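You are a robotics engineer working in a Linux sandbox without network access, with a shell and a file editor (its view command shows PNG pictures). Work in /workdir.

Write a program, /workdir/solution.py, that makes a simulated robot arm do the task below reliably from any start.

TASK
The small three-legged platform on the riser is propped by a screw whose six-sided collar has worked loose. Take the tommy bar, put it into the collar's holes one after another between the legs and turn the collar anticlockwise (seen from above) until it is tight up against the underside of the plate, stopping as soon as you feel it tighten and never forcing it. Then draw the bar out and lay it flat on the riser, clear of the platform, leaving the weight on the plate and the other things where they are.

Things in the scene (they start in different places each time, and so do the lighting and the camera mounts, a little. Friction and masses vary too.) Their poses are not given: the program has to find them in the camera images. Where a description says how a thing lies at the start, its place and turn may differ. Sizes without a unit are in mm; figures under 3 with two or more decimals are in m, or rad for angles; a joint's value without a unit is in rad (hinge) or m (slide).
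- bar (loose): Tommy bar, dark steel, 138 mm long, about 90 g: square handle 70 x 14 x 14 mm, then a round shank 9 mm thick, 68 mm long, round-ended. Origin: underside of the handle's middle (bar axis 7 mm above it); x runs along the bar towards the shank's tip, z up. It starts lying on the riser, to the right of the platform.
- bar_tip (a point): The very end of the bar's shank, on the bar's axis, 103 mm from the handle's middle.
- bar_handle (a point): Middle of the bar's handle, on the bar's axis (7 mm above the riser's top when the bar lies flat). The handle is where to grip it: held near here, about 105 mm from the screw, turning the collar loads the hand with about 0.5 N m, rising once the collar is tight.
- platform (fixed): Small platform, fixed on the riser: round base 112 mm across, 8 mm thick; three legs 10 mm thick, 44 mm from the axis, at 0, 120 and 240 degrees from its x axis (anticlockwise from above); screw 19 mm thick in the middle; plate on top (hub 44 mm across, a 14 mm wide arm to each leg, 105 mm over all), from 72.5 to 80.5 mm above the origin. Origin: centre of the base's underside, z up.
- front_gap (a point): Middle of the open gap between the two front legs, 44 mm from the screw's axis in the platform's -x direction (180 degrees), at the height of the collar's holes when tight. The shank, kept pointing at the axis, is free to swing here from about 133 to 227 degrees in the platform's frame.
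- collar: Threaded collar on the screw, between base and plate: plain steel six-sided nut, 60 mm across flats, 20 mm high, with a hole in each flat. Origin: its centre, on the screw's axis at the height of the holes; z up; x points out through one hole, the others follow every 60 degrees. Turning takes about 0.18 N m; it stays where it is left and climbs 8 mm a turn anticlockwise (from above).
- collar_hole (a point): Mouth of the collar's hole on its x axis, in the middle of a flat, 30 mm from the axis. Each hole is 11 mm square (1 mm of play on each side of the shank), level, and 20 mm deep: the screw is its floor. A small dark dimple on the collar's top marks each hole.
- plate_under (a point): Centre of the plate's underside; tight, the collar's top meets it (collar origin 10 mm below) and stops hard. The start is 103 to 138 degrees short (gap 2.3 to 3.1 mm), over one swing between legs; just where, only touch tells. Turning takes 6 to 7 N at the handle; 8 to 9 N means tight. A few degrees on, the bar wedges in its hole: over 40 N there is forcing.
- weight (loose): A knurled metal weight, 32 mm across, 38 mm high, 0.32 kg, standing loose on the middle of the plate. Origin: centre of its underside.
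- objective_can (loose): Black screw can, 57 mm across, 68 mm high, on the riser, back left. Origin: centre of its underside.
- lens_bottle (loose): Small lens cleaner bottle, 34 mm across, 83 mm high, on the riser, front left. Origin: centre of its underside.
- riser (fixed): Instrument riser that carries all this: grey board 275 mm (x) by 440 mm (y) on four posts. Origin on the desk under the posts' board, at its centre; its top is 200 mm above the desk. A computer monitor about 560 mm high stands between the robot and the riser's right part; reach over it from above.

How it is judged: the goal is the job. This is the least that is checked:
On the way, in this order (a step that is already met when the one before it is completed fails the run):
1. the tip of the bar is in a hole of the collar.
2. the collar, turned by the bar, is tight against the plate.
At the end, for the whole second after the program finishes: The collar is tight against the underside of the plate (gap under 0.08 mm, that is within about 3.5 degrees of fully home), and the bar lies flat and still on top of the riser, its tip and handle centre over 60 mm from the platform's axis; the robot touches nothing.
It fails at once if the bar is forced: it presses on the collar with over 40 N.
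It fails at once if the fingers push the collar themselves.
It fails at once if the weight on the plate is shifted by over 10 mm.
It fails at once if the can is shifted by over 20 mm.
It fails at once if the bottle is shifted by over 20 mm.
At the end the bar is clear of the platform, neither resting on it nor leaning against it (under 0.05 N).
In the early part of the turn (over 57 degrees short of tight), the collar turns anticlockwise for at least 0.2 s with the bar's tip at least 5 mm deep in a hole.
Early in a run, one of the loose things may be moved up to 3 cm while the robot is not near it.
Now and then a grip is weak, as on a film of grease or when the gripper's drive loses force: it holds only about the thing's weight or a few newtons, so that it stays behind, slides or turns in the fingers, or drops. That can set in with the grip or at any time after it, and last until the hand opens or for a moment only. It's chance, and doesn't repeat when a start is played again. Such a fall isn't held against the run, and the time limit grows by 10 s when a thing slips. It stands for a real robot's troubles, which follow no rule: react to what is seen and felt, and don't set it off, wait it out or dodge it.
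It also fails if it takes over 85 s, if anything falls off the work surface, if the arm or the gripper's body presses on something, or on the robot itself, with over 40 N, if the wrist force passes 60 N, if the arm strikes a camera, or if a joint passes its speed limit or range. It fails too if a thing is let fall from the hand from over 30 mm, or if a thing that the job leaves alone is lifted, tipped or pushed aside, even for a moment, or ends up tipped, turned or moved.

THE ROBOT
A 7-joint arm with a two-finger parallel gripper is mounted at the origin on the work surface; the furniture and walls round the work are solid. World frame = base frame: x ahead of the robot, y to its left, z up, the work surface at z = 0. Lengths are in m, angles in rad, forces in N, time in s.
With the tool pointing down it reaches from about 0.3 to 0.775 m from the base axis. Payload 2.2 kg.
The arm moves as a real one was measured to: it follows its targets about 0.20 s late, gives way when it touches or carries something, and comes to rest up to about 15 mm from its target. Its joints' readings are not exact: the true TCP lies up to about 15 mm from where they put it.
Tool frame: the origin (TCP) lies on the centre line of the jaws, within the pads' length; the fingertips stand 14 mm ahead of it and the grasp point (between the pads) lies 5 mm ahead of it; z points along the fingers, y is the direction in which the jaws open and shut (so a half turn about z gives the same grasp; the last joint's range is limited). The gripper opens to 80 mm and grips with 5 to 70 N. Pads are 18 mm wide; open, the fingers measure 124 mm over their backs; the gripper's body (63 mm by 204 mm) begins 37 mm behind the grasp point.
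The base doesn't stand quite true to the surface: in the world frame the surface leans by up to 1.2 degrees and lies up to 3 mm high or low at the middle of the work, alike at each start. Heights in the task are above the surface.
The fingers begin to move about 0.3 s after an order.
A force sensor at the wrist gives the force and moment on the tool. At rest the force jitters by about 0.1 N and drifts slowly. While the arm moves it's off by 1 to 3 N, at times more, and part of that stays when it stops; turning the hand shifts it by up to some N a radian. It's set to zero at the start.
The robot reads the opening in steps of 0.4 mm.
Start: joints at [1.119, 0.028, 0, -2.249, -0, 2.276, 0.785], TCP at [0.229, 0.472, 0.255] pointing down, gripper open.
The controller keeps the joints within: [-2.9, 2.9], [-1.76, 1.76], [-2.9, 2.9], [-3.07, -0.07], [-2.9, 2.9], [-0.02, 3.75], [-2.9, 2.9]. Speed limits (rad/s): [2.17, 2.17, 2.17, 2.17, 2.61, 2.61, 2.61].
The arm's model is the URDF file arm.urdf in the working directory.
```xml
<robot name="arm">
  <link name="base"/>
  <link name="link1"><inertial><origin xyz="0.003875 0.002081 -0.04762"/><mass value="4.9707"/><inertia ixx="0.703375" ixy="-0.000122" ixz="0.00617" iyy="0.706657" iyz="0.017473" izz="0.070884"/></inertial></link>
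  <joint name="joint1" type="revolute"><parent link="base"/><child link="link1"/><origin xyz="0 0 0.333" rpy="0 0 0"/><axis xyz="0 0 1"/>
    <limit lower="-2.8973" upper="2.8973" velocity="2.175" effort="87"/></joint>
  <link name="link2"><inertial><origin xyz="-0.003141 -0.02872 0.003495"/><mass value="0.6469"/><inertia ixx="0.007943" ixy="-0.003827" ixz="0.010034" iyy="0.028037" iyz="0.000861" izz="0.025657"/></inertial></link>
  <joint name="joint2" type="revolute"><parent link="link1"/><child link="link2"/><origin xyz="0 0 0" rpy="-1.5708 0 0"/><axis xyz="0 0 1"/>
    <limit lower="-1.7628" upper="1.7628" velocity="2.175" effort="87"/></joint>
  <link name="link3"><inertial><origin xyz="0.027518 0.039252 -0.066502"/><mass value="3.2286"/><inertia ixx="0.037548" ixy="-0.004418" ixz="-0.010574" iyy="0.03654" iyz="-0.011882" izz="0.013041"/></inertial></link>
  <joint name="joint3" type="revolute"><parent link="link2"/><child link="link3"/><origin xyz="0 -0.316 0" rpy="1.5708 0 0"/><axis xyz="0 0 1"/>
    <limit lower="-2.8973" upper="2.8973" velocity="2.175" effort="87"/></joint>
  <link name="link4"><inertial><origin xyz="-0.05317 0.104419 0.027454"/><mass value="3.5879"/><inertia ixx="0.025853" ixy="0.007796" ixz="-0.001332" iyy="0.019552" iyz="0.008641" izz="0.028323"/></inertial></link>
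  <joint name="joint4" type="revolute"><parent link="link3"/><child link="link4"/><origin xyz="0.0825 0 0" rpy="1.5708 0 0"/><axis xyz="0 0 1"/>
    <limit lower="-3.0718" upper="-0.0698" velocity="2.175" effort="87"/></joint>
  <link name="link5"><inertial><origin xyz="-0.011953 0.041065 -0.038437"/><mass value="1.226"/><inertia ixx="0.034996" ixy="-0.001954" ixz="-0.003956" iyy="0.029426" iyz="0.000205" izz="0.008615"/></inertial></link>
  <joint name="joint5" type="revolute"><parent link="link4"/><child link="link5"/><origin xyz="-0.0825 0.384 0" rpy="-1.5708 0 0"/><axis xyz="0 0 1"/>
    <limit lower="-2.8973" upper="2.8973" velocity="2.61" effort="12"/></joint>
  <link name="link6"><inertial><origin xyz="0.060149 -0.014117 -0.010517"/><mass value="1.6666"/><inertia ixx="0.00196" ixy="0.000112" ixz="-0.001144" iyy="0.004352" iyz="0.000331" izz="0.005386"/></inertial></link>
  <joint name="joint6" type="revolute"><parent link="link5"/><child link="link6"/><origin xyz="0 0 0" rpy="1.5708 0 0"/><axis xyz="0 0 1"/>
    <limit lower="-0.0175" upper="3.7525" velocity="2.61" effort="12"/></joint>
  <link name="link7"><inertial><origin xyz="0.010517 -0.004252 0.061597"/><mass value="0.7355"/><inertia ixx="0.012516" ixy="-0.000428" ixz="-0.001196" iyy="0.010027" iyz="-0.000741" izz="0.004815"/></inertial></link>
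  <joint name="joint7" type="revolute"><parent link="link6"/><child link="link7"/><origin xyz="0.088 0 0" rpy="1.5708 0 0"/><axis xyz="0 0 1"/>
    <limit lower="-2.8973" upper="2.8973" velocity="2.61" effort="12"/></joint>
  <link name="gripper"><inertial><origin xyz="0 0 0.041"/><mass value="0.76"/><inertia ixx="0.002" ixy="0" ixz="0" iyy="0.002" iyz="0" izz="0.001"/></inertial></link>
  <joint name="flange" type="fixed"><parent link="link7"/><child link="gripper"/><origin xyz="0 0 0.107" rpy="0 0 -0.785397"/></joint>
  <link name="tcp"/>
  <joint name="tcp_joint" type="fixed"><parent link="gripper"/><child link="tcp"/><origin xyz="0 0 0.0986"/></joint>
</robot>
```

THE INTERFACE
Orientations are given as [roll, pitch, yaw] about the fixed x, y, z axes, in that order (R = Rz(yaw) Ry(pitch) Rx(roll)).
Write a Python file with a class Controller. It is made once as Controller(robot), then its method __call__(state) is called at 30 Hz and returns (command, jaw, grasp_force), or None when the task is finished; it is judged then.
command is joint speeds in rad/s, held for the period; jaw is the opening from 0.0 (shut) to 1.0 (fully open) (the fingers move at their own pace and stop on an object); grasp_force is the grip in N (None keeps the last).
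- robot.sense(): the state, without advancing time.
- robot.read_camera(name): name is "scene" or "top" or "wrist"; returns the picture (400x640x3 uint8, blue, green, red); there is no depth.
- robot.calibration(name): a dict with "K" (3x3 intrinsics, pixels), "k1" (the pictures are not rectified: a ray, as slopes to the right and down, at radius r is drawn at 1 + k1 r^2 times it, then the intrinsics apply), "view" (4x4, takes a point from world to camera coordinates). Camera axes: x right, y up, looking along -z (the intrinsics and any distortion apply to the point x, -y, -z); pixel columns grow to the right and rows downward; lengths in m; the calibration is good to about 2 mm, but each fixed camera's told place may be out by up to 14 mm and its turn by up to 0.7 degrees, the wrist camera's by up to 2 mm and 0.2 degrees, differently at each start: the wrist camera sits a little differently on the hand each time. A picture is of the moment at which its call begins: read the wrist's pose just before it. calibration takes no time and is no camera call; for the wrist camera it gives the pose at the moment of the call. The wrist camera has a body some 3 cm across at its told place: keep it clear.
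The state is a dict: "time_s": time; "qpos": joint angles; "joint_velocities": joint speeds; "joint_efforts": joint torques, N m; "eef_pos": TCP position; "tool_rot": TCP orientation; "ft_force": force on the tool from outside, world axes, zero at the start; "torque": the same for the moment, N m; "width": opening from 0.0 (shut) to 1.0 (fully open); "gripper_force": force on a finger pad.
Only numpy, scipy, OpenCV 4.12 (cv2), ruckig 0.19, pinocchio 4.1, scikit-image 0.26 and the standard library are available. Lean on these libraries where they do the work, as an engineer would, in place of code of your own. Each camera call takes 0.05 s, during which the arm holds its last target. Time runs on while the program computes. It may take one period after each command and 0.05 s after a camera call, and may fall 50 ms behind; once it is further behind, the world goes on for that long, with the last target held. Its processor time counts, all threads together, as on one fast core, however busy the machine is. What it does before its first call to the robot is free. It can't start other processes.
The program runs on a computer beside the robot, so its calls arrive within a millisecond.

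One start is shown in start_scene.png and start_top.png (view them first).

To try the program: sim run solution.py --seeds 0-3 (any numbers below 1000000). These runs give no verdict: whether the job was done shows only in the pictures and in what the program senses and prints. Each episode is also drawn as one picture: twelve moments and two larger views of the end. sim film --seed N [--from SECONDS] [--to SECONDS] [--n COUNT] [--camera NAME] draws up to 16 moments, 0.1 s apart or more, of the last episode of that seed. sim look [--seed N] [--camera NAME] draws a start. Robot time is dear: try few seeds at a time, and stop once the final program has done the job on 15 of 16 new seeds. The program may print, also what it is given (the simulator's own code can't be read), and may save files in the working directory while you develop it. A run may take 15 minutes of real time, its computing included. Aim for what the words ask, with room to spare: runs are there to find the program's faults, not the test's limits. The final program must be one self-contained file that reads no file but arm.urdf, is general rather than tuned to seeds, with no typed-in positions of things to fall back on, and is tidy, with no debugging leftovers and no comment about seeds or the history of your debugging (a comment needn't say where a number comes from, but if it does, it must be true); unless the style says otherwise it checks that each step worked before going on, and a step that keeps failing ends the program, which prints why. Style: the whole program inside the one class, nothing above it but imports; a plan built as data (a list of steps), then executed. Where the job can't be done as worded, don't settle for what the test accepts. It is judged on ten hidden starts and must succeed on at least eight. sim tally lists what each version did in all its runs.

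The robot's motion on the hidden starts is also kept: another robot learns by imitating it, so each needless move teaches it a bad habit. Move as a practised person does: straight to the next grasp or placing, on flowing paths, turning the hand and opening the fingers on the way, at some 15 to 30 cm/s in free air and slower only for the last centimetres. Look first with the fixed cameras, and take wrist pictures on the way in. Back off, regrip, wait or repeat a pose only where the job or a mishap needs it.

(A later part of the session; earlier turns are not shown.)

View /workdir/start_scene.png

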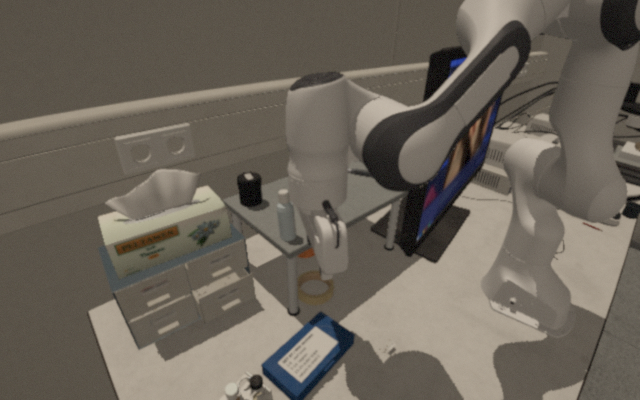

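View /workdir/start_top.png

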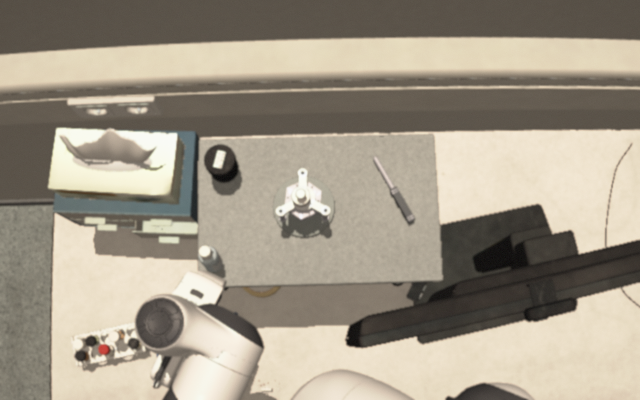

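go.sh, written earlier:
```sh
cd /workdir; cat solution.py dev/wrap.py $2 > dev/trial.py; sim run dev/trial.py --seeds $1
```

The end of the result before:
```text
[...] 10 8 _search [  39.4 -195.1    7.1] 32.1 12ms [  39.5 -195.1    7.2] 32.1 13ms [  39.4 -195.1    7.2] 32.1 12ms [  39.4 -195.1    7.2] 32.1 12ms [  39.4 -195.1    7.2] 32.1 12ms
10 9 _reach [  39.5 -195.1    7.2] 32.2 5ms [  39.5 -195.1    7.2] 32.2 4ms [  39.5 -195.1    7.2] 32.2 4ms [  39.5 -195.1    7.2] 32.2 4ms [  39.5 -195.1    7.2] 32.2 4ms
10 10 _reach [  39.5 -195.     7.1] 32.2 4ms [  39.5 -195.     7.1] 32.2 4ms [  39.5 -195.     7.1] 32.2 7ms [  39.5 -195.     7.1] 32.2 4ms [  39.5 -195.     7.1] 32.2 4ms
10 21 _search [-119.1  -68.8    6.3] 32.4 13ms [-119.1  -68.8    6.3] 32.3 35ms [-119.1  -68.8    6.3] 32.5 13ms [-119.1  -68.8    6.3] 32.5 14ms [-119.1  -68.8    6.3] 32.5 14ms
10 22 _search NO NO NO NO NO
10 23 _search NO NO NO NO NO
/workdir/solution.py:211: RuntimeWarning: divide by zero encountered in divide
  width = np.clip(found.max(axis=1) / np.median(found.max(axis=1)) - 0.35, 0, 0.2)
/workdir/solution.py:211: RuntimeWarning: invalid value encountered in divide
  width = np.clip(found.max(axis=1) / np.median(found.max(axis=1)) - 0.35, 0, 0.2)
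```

```bash
cd /workdir && python - <<'E'
from dev.ed import Ed
e=Ed()
e.rep("found.max(axis=1) / np.median(found.max(axis=1)) - 0.35","found.max(axis=1) / max(np.median(found.max(axis=1)), 0.01) - 0.35");e.save()
E
sed -i "s/s.ev=\[('_carry',.0),/s.ev=[/" dev/hB.py; sh dev/go.sh 19 dev/hB.py && python -m dev.show 11 5 70
```

```text
seed 19: ran (47.65 s, 0.07 s of it while the program computed)
  peaks (forces smoothed over 0.04 s; joint_speed as a share of its limit): {'wrist_N': 9.92, 'joint_speed': 0.8}
  printed:
       see_bar 3.4 True [  38.1 -197.4    7.4] 33.3 room 123
       see_bar 4.1 True [  38.4 -197.5    7.1] 32.3 room 124
       >>> _turn 9.1
       >>> _withdraw 11.0
    withdraw: the bar has moved in the fingers; recovering.
    hang_up: the bar has left the fingers; recovering.
       hanging None
    reach_hanging: the bar does not hang in the hole; recovering.
       see_bar 14.2 True [-117.6  -72.9    6.3] 32.0 room -28
       see_bar 14.8 True [-117.4  -73.1    6.3] 31.7 room -28
       see_bar 15.4 True [-117.2  -73.2    6.3] 30.9 room -28
    draw_clear: the grip has gone weak; recovering.
    lay_down: the bar has left the fingers; recovering.
       see_bar 19.0 True [-124.6  -78.2    6.3] 38.4 room -17
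       see_bar 19.5 True [-124.5  -78.2    6.3] 38.2 room -17
       see_bar 20.2 True [-124.8  -78.1    6.3] 37.8 room -17
       see_bar 26.0 True [  41.  -195.7    7. ] 32.0 room 125
       see_bar 26.7 True [  41.1 -195.7    7. ] 32.0 room 125
       see_bar 46.2 True [  39.  -197.5    7. ] 32.2 room 125
    Done: the collar is tight after 113 degrees and the bar is laid down.
    0.0_survey(0) 0.1_set_out(0) 3.4_reach(0) 5.1_grip(0) 5.3_carry(0) 8.0_insert(0) 9.1_turn(-0) 11.0_withdraw(21) 11.7_hang_up(21) 11.9_let_go(21) 12.4_reach_hanging(21) 13.2_search(21) 14.2_approach(21) 14.3_reach(21) 16.0_grip(21) 16.7_draw_clear(21) 17.1_lay_down(21) 17.4_let_go(21) 18.0_search(21) 19.0_approach(21) 19.1_reach(21) 20.8_grip(21) 21.4_draw_clear(21) 21.9_lay_down(21) 26.0_reach(21) 27.3_grip(21) 27.9_carry(21) 30.8_insert(21) 31.9_turn(21) 35.1_withdraw(81) 35.8_change_hole(81) 37.1_insert(81) 38.2_turn(81) 41.3_withdraw(113) 42.0_lay_down(113) 46.2_check_end(113) 46.2_check_end(113)
    shifts 5.8:0.02,0.02 6.8:0.02,0.14 7.4:0.00,0.16 9.1:0.01,0.14 11.0:0.01,0.20 11.6:None 11.7:None 11.8:None 28.4:0.01,0.01 29.6:-0.01,0.31 30.2:0.00,-0.06 31.9:0.02,-0.09 35.1:0.01,0.23 35.8:-0.01,0.05 36.8:-0.01,0.01 38.2:0.03,-0.12 41.3:0.06,0.19 42.0:-0.01,-0.05
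    collar 2.5:0[9.9,9.9,9.7] 2.8:10[] 3.0:10[] 3.2:10[] 5.8:10[] 6.8:10[] 7.4:10[0.1] 9.1:*10[-0.2] 11.0:*-29[-0.1,-0.1,-0.0] 11.6:*-29[] 11.7:*-29[] 11.8:*-29[] 28.4:-29[] 29.6:-29[] 30.2:-29[0.0] 31.9:*-29[-0.0,-0.2,-0.6] 35.1:*-29[-0.3,-0.2,-0.6] 35.8:*-29[] 36.8:-29[] 38.2:*-29[-0.2,-0.4,-0.2] 41.3:*7[-3.7] 42.0:*3[]
    hold [87.9 -0.4 11.  -0.5  0. ] cal [  0.3   0.5  -0.1  -0.1  -0.4   0.4  -0.3  -0.2  -0.3  -0.1  -0.3  -0.8  -0.2  -1.4  -0.2 -10.  -15.9   0.4  -9.2   6. ] [455.4 346.4 200.4]
    innov 2.3:3/105.7 2.5:3/1.6 2.8:3/4.8 3.0:3/6.1 3.2:3/1.2 6.8:2/2.6 7.4:1/1.0 9.1:1/1.4 11.0:1/2.6 11.6:1/1.6 11.7:1/1.0 11.8:1/0.7 29.6:3/3.0 30.2:1/1.7 31.9:1/3.0 35.1:1/1.1 35.8:1/0.7 38.2:1/0.3 41.3:1/2.0
    swing [  0.  -29.2  34.8] loose {'can': array([82., 78.]), 'bottle': array([-109.,  111.])} monitor [219.5 186.8] [  9.2 -99.6]
    saved 11
seed 19 drawn, picture: /workdir/pics/film_15_19.png
1 run
```

```bash
cd /workdir && python - <<'E'
from dev.show import *
log,pics,_=load(11)
for l in log:
    s=l['st']
    if 16.4<s['time_s']<17.7 or 21.2<s['time_s']<21.9: print('%.2f'%s['time_s'],l['step'],round(s['gripper_force'],2),round(s['width']*80,1),s['ft_force'].round(1),round(1e3*(l['tip'][2,3]-l['axis'][2]),1))
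E
sim film --seed 19 --from 15.5 --to 23 --n 12 --camera scene
```

```text
16.43 _grip 0.0 36.8 [-0.   0.1 -0. ] 6.2
16.47 _grip 0.0 33.5 [0.1 0.1 0.1] 6.1
16.50 _grip 0.0 30.5 [ 0.1  0.1 -0.2] 6.0
16.53 _grip 0.0 27.1 [ 0.1  0.2 -0.2] 5.9
16.57 _grip 0.0 23.8 [-0.1  0.1 -0.1] 5.9
16.60 _grip 0.0 20.4 [ 0.1  0.2 -0.1] 5.9
16.63 _grip 0.02 17.5 [-0.1  0.2 -0.1] 5.9
16.67 _grip 21.1 14.1 [ 0.5  0.4 -0.8] 5.9
16.70 _grip 68.6 13.4 [-0.1  0.1 -0.4] 5.9
16.73 _draw_clear 68.59 13.4 [ 0.2  0.1 -0.4] 5.9
16.82 _draw_clear 68.59 13.4 [-0.2  0.  -0.5] 5.9
16.85 _draw_clear 39.31 13.8 [-0.1  0.4 -0.3] 5.9
16.88 _draw_clear 12.46 13.8 [ 0.1  0.1 -0.4] 5.9
16.92 _draw_clear 4.9 13.8 [-0.1  0.1 -0.3] 5.9
16.95 _draw_clear 3.78 13.8 [-0.1  0.1 -0.8] 6.0
16.98 _draw_clear 3.55 13.8 [ 0.   0.4 -1.1] 6.4
17.02 _draw_clear 3.5 13.8 [ 0.3  0.4 -1.2] 7.2
17.05 _draw_clear 3.49 13.8 [ 0.2  0.5 -0.9] 8.3
17.08 _draw_clear 3.48 13.8 [ 0.2  0.6 -0.7] 9.5
17.12 _lay_down 3.48 13.8 [-0.   0.  -0.3] 11.1
17.15 _lay_down 3.48 13.8 [ 0.6  0.2 -0.2] 12.2
17.18 _lay_down 3.48 13.8 [ 0.4  0.6 -0.1] 13.1
17.22 _lay_down 3.48 13.8 [ 0.   0.4 -0.1] 13.8
17.25 _lay_down 3.48 13.8 [ 0.2  0.1 -0.4] 14.2
17.28 _lay_down 3.48 13.8 [-0.  -0.4 -0.9] 14.6
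17.32 _lay_down 3.48 13.8 [-0.4 -0.6 -2.2] 15.4
17.35 _lay_down 3.48 13.8 [-0.6 -0.5 -2.9] 17.0
17.38 _lay_down 0.0 11.2 [-0.5 -0.4 -2.1] 19.6
17.42 _let_go 0.0 5.6 [-1.1 -0.2 -2.3] 22.9
17.45 _let_go 0.0 2.6 [-0.6 -0.  -1.9] 27.8
17.48 _let_go 0.0 1.5 [-0.  -0.4 -1.8] 33.8
17.52 _let_go 0.0 0.7 [-0.3 -1.  -2.1] 40.8
17.55 _let_go 0.0 0.4 [-0.9 -0.8 -1.1] 48.5
17.58 _let_go 0.0 0.4 [-0.3 -0.4 -0.1] 56.4
17.62 _let_go 0.0 0.4 [ 0.  -0.4  0.9] 63.6
17.65 _let_go 0.0 0.4 [0.4 0.3 1.1] 69.0
17.68 _let_go 0.0 0.4 [0.3 0.3 1.7] 72.4
21.23 _grip 0.0 27.5 [-0.   0.2 -0.2] 6.0
21.27 _grip 0.0 24.5 [ 0.1  0.2 -0.2] 5.9
21.30 _grip 0.0 21.2 [ 0.1  0.  -0.2] 5.9
21.33 _grip 0.0 17.8 [ 0.1  0.1 -0.1] 5.9
21.37 _grip 0.74 14.5 [ 0.4 -0.2 -0.7] 5.9
21.40 _grip 69.99 13.4 [-0.1  0.   0.1] 5.9
21.43 _draw_clear 69.99 13.4 [0.1 0.2 0. ] 5.9
21.52 _draw_clear 69.99 13.4 [0.1 0.2 0. ] 5.9
21.55 _draw_clear 69.99 13.4 [ 0.2 -0.1  0. ] 5.9
21.58 _draw_clear 69.99 13.4 [ 0.2 -0.1  0.1] 5.9
21.62 _draw_clear 69.99 13.4 [ 0.2  0.  -0.2] 5.9
21.65 _draw_clear 69.99 13.4 [ 0.2 -0.1 -1.4] 6.0
21.68 _draw_clear 69.99 13.4 [ 0.2 -0.1 -1.6] 6.3
21.72 _draw_clear 69.99 13.4 [ 0.5 -0.  -1.7] 6.9
21.75 _draw_clear 69.99 13.4 [ 0.2  0.1 -1.6] 7.8
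21.78 _draw_clear 69.99 13.4 [-0.1  0.2 -1.7] 8.8
21.82 _draw_clear 69.99 13.4 [ 0.2  0.1 -1.6] 9.8
21.85 _draw_clear 69.99 13.4 [ 0.5  0.  -1.3] 10.7
21.88 _draw_clear 69.99 13.4 [ 0.2 -0.1 -0.9] 11.5
picture: /workdir/pics/part_0_19.png
```

View /workdir/pics/part_0_19.png

View /workdir/dev/t.png

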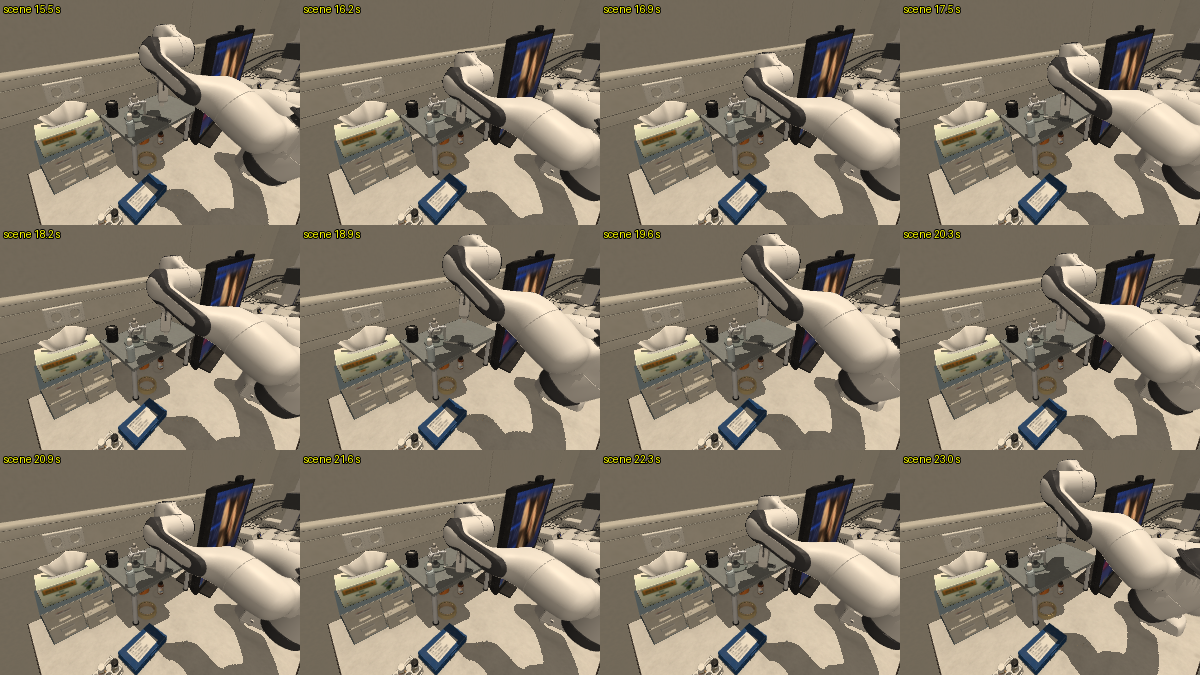

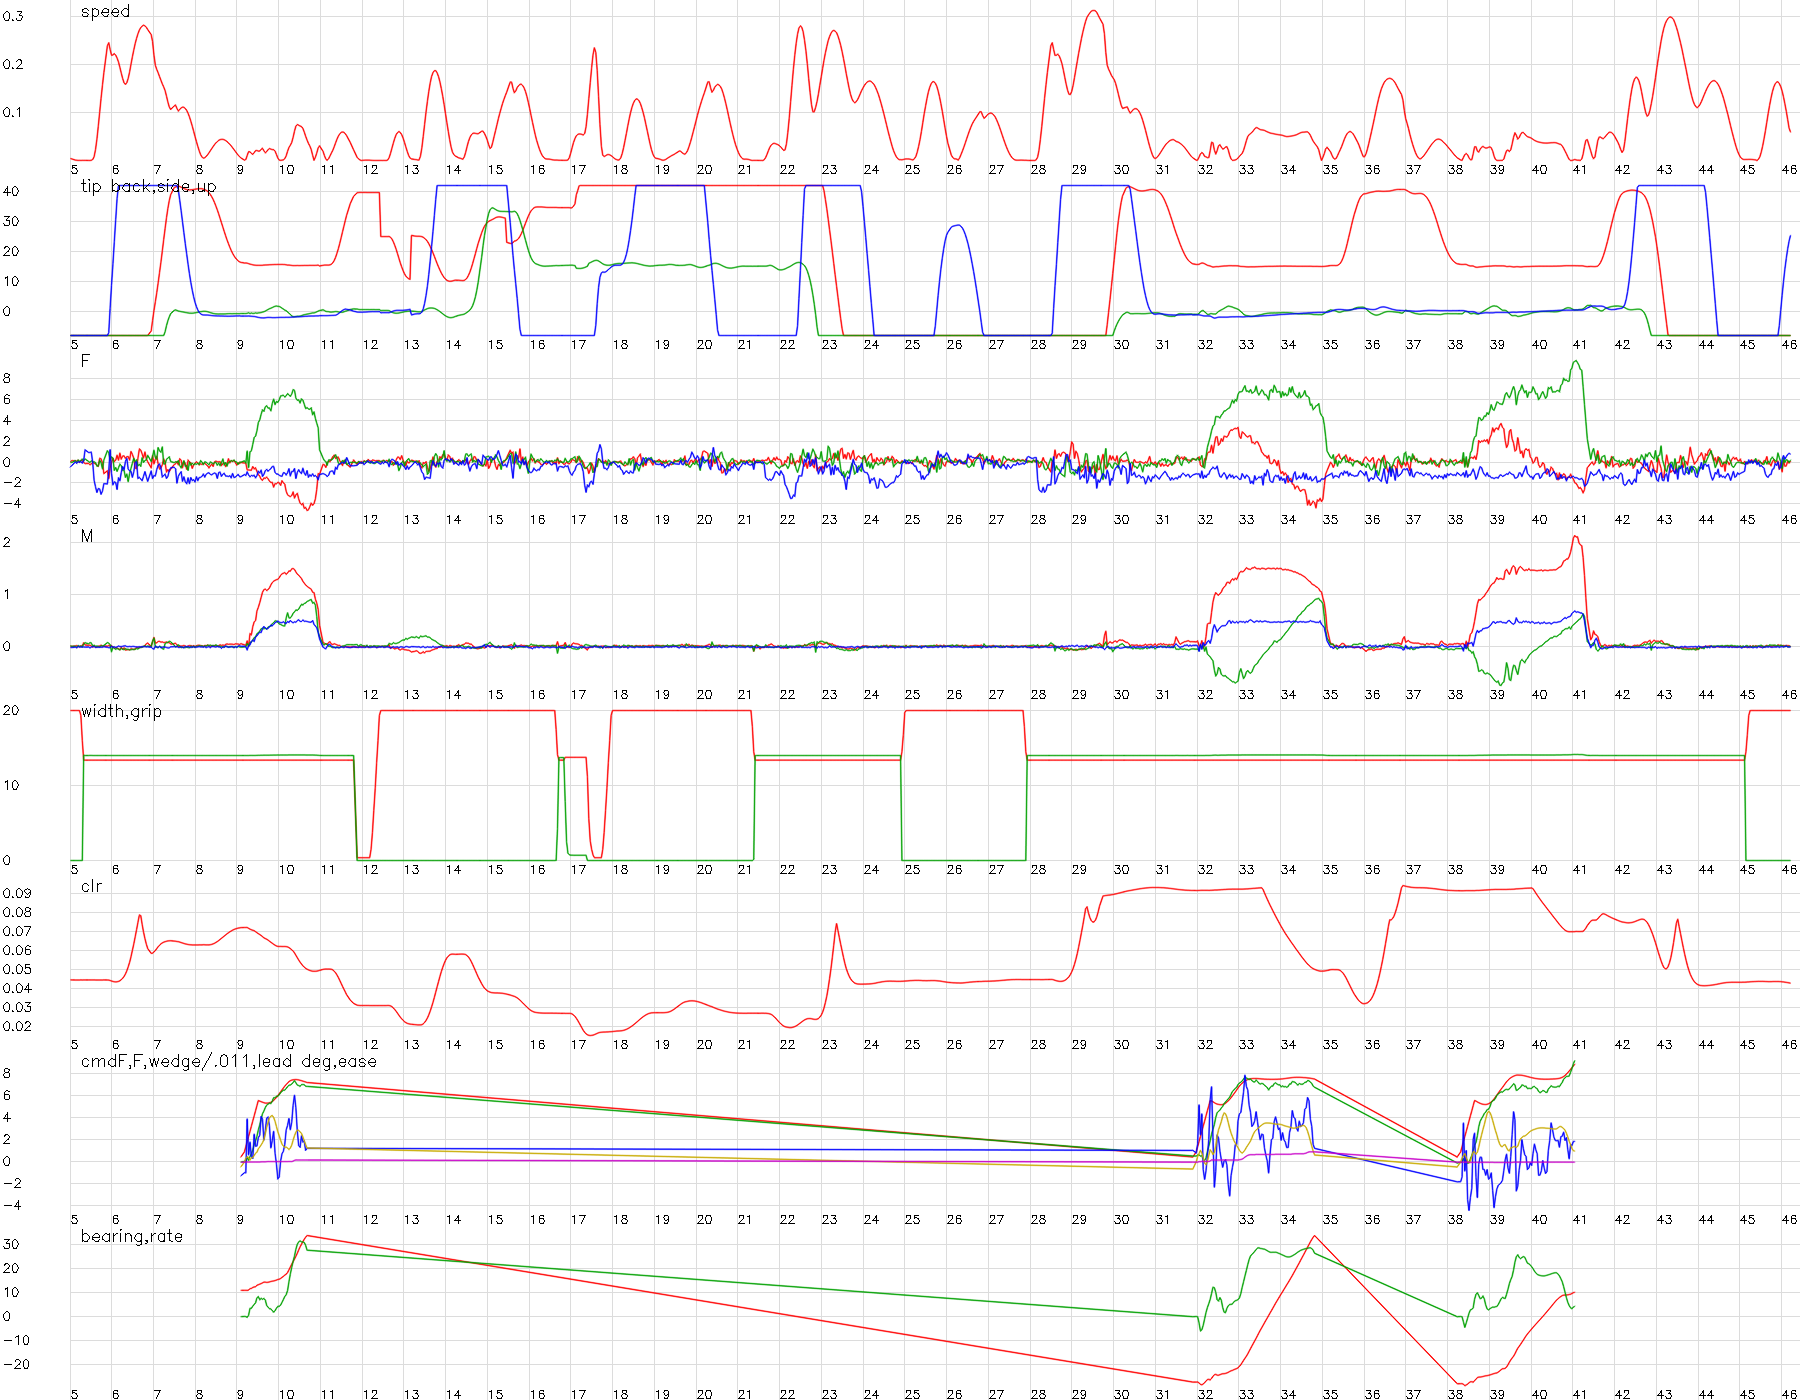

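```bash
cd /workdir && cat > dev/a30.py <<'E'
from dev.show import *
from solution import Controller
ims=[]
for n in map(int,sys.argv[1:]):
    log,pics,wm=load(n);c=Controller(None);c.cal=log[0]['cal'];c.top_axis=c.cal[15:18]
    for p in [p for p in pics if p['name']=='top'][:2]:
        v=c.View(cv2.cvtColor(p['im'],6).astype(np.float32),p['c']['K'],p['c']['k1'],pin.SE3(np.diag([1.,-1,-1,1])@p['c']['view']));c._see_loose_things(v)
        im=cv2.resize(np.uint8(255*(p['im']/255)**.7),None,fx=2,fy=2,interpolation=cv2.INTER_CUBIC)
        for k,z in (('can',.068),('bottle',.083)):
            if k in c.loose: cv2.circle(im,tuple(np.int32(2*c._project(v,c.axis+[*c.loose[k],z])+1)),3,(0,0,255),-1)
        u=np.int32(2*c._project(v,c.axis+[-.03,.07,.05]));x=int(np.clip(u[0]-230,0,820));y=int(np.clip(u[1]-190,0,420));ims.append(im[y:y+380,x:x+460]);print(n,{k:(x*1e3).round() for k,x in c.loose.items()})
ims+=[ims[0]*0]*(-len(ims)%4);cv2.imwrite('dev/w.png',np.vstack([np.hstack(ims[i:i+4]) for i in range(0,len(ims),4)]))
E
python -m dev.a30 1 2 4 5 6 8 11
```

```text
1 {'can': array([ 46., 158.]), 'bottle': array([-130.,  152.])}
1 {'can': array([ 46., 156.]), 'bottle': array([-130.,  152.])}
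2 {'can': array([ 88., 192.]), 'bottle': array([-75., 199.])}
2 {'can': array([ 88., 192.]), 'bottle': array([-75., 199.])}
4 {'can': array([-70., 100.]), 'bottle': array([-155.,  123.])}
4 {'can': array([-70., 100.]), 'bottle': array([-156.,  124.])}
5 {'can': array([ 56., 152.]), 'bottle': array([-107.,  164.])}
5 {'can': array([ 58., 152.]), 'bottle': array([-107.,  165.])}
6 {'can': array([ 60., 138.]), 'bottle': array([-94., 169.])}
6 {'can': array([ 60., 138.]), 'bottle': array([-94., 169.])}
8 {'can': array([76., 98.]), 'bottle': array([-88., 126.])}
8 {'can': array([ 80., 100.]), 'bottle': array([-88., 126.])}
11 {'can': array([82., 78.]), 'bottle': array([-109.,  111.])}
11 {'can': array([82., 78.]), 'bottle': array([-109.,  111.])}
```

View /workdir/dev/w.png

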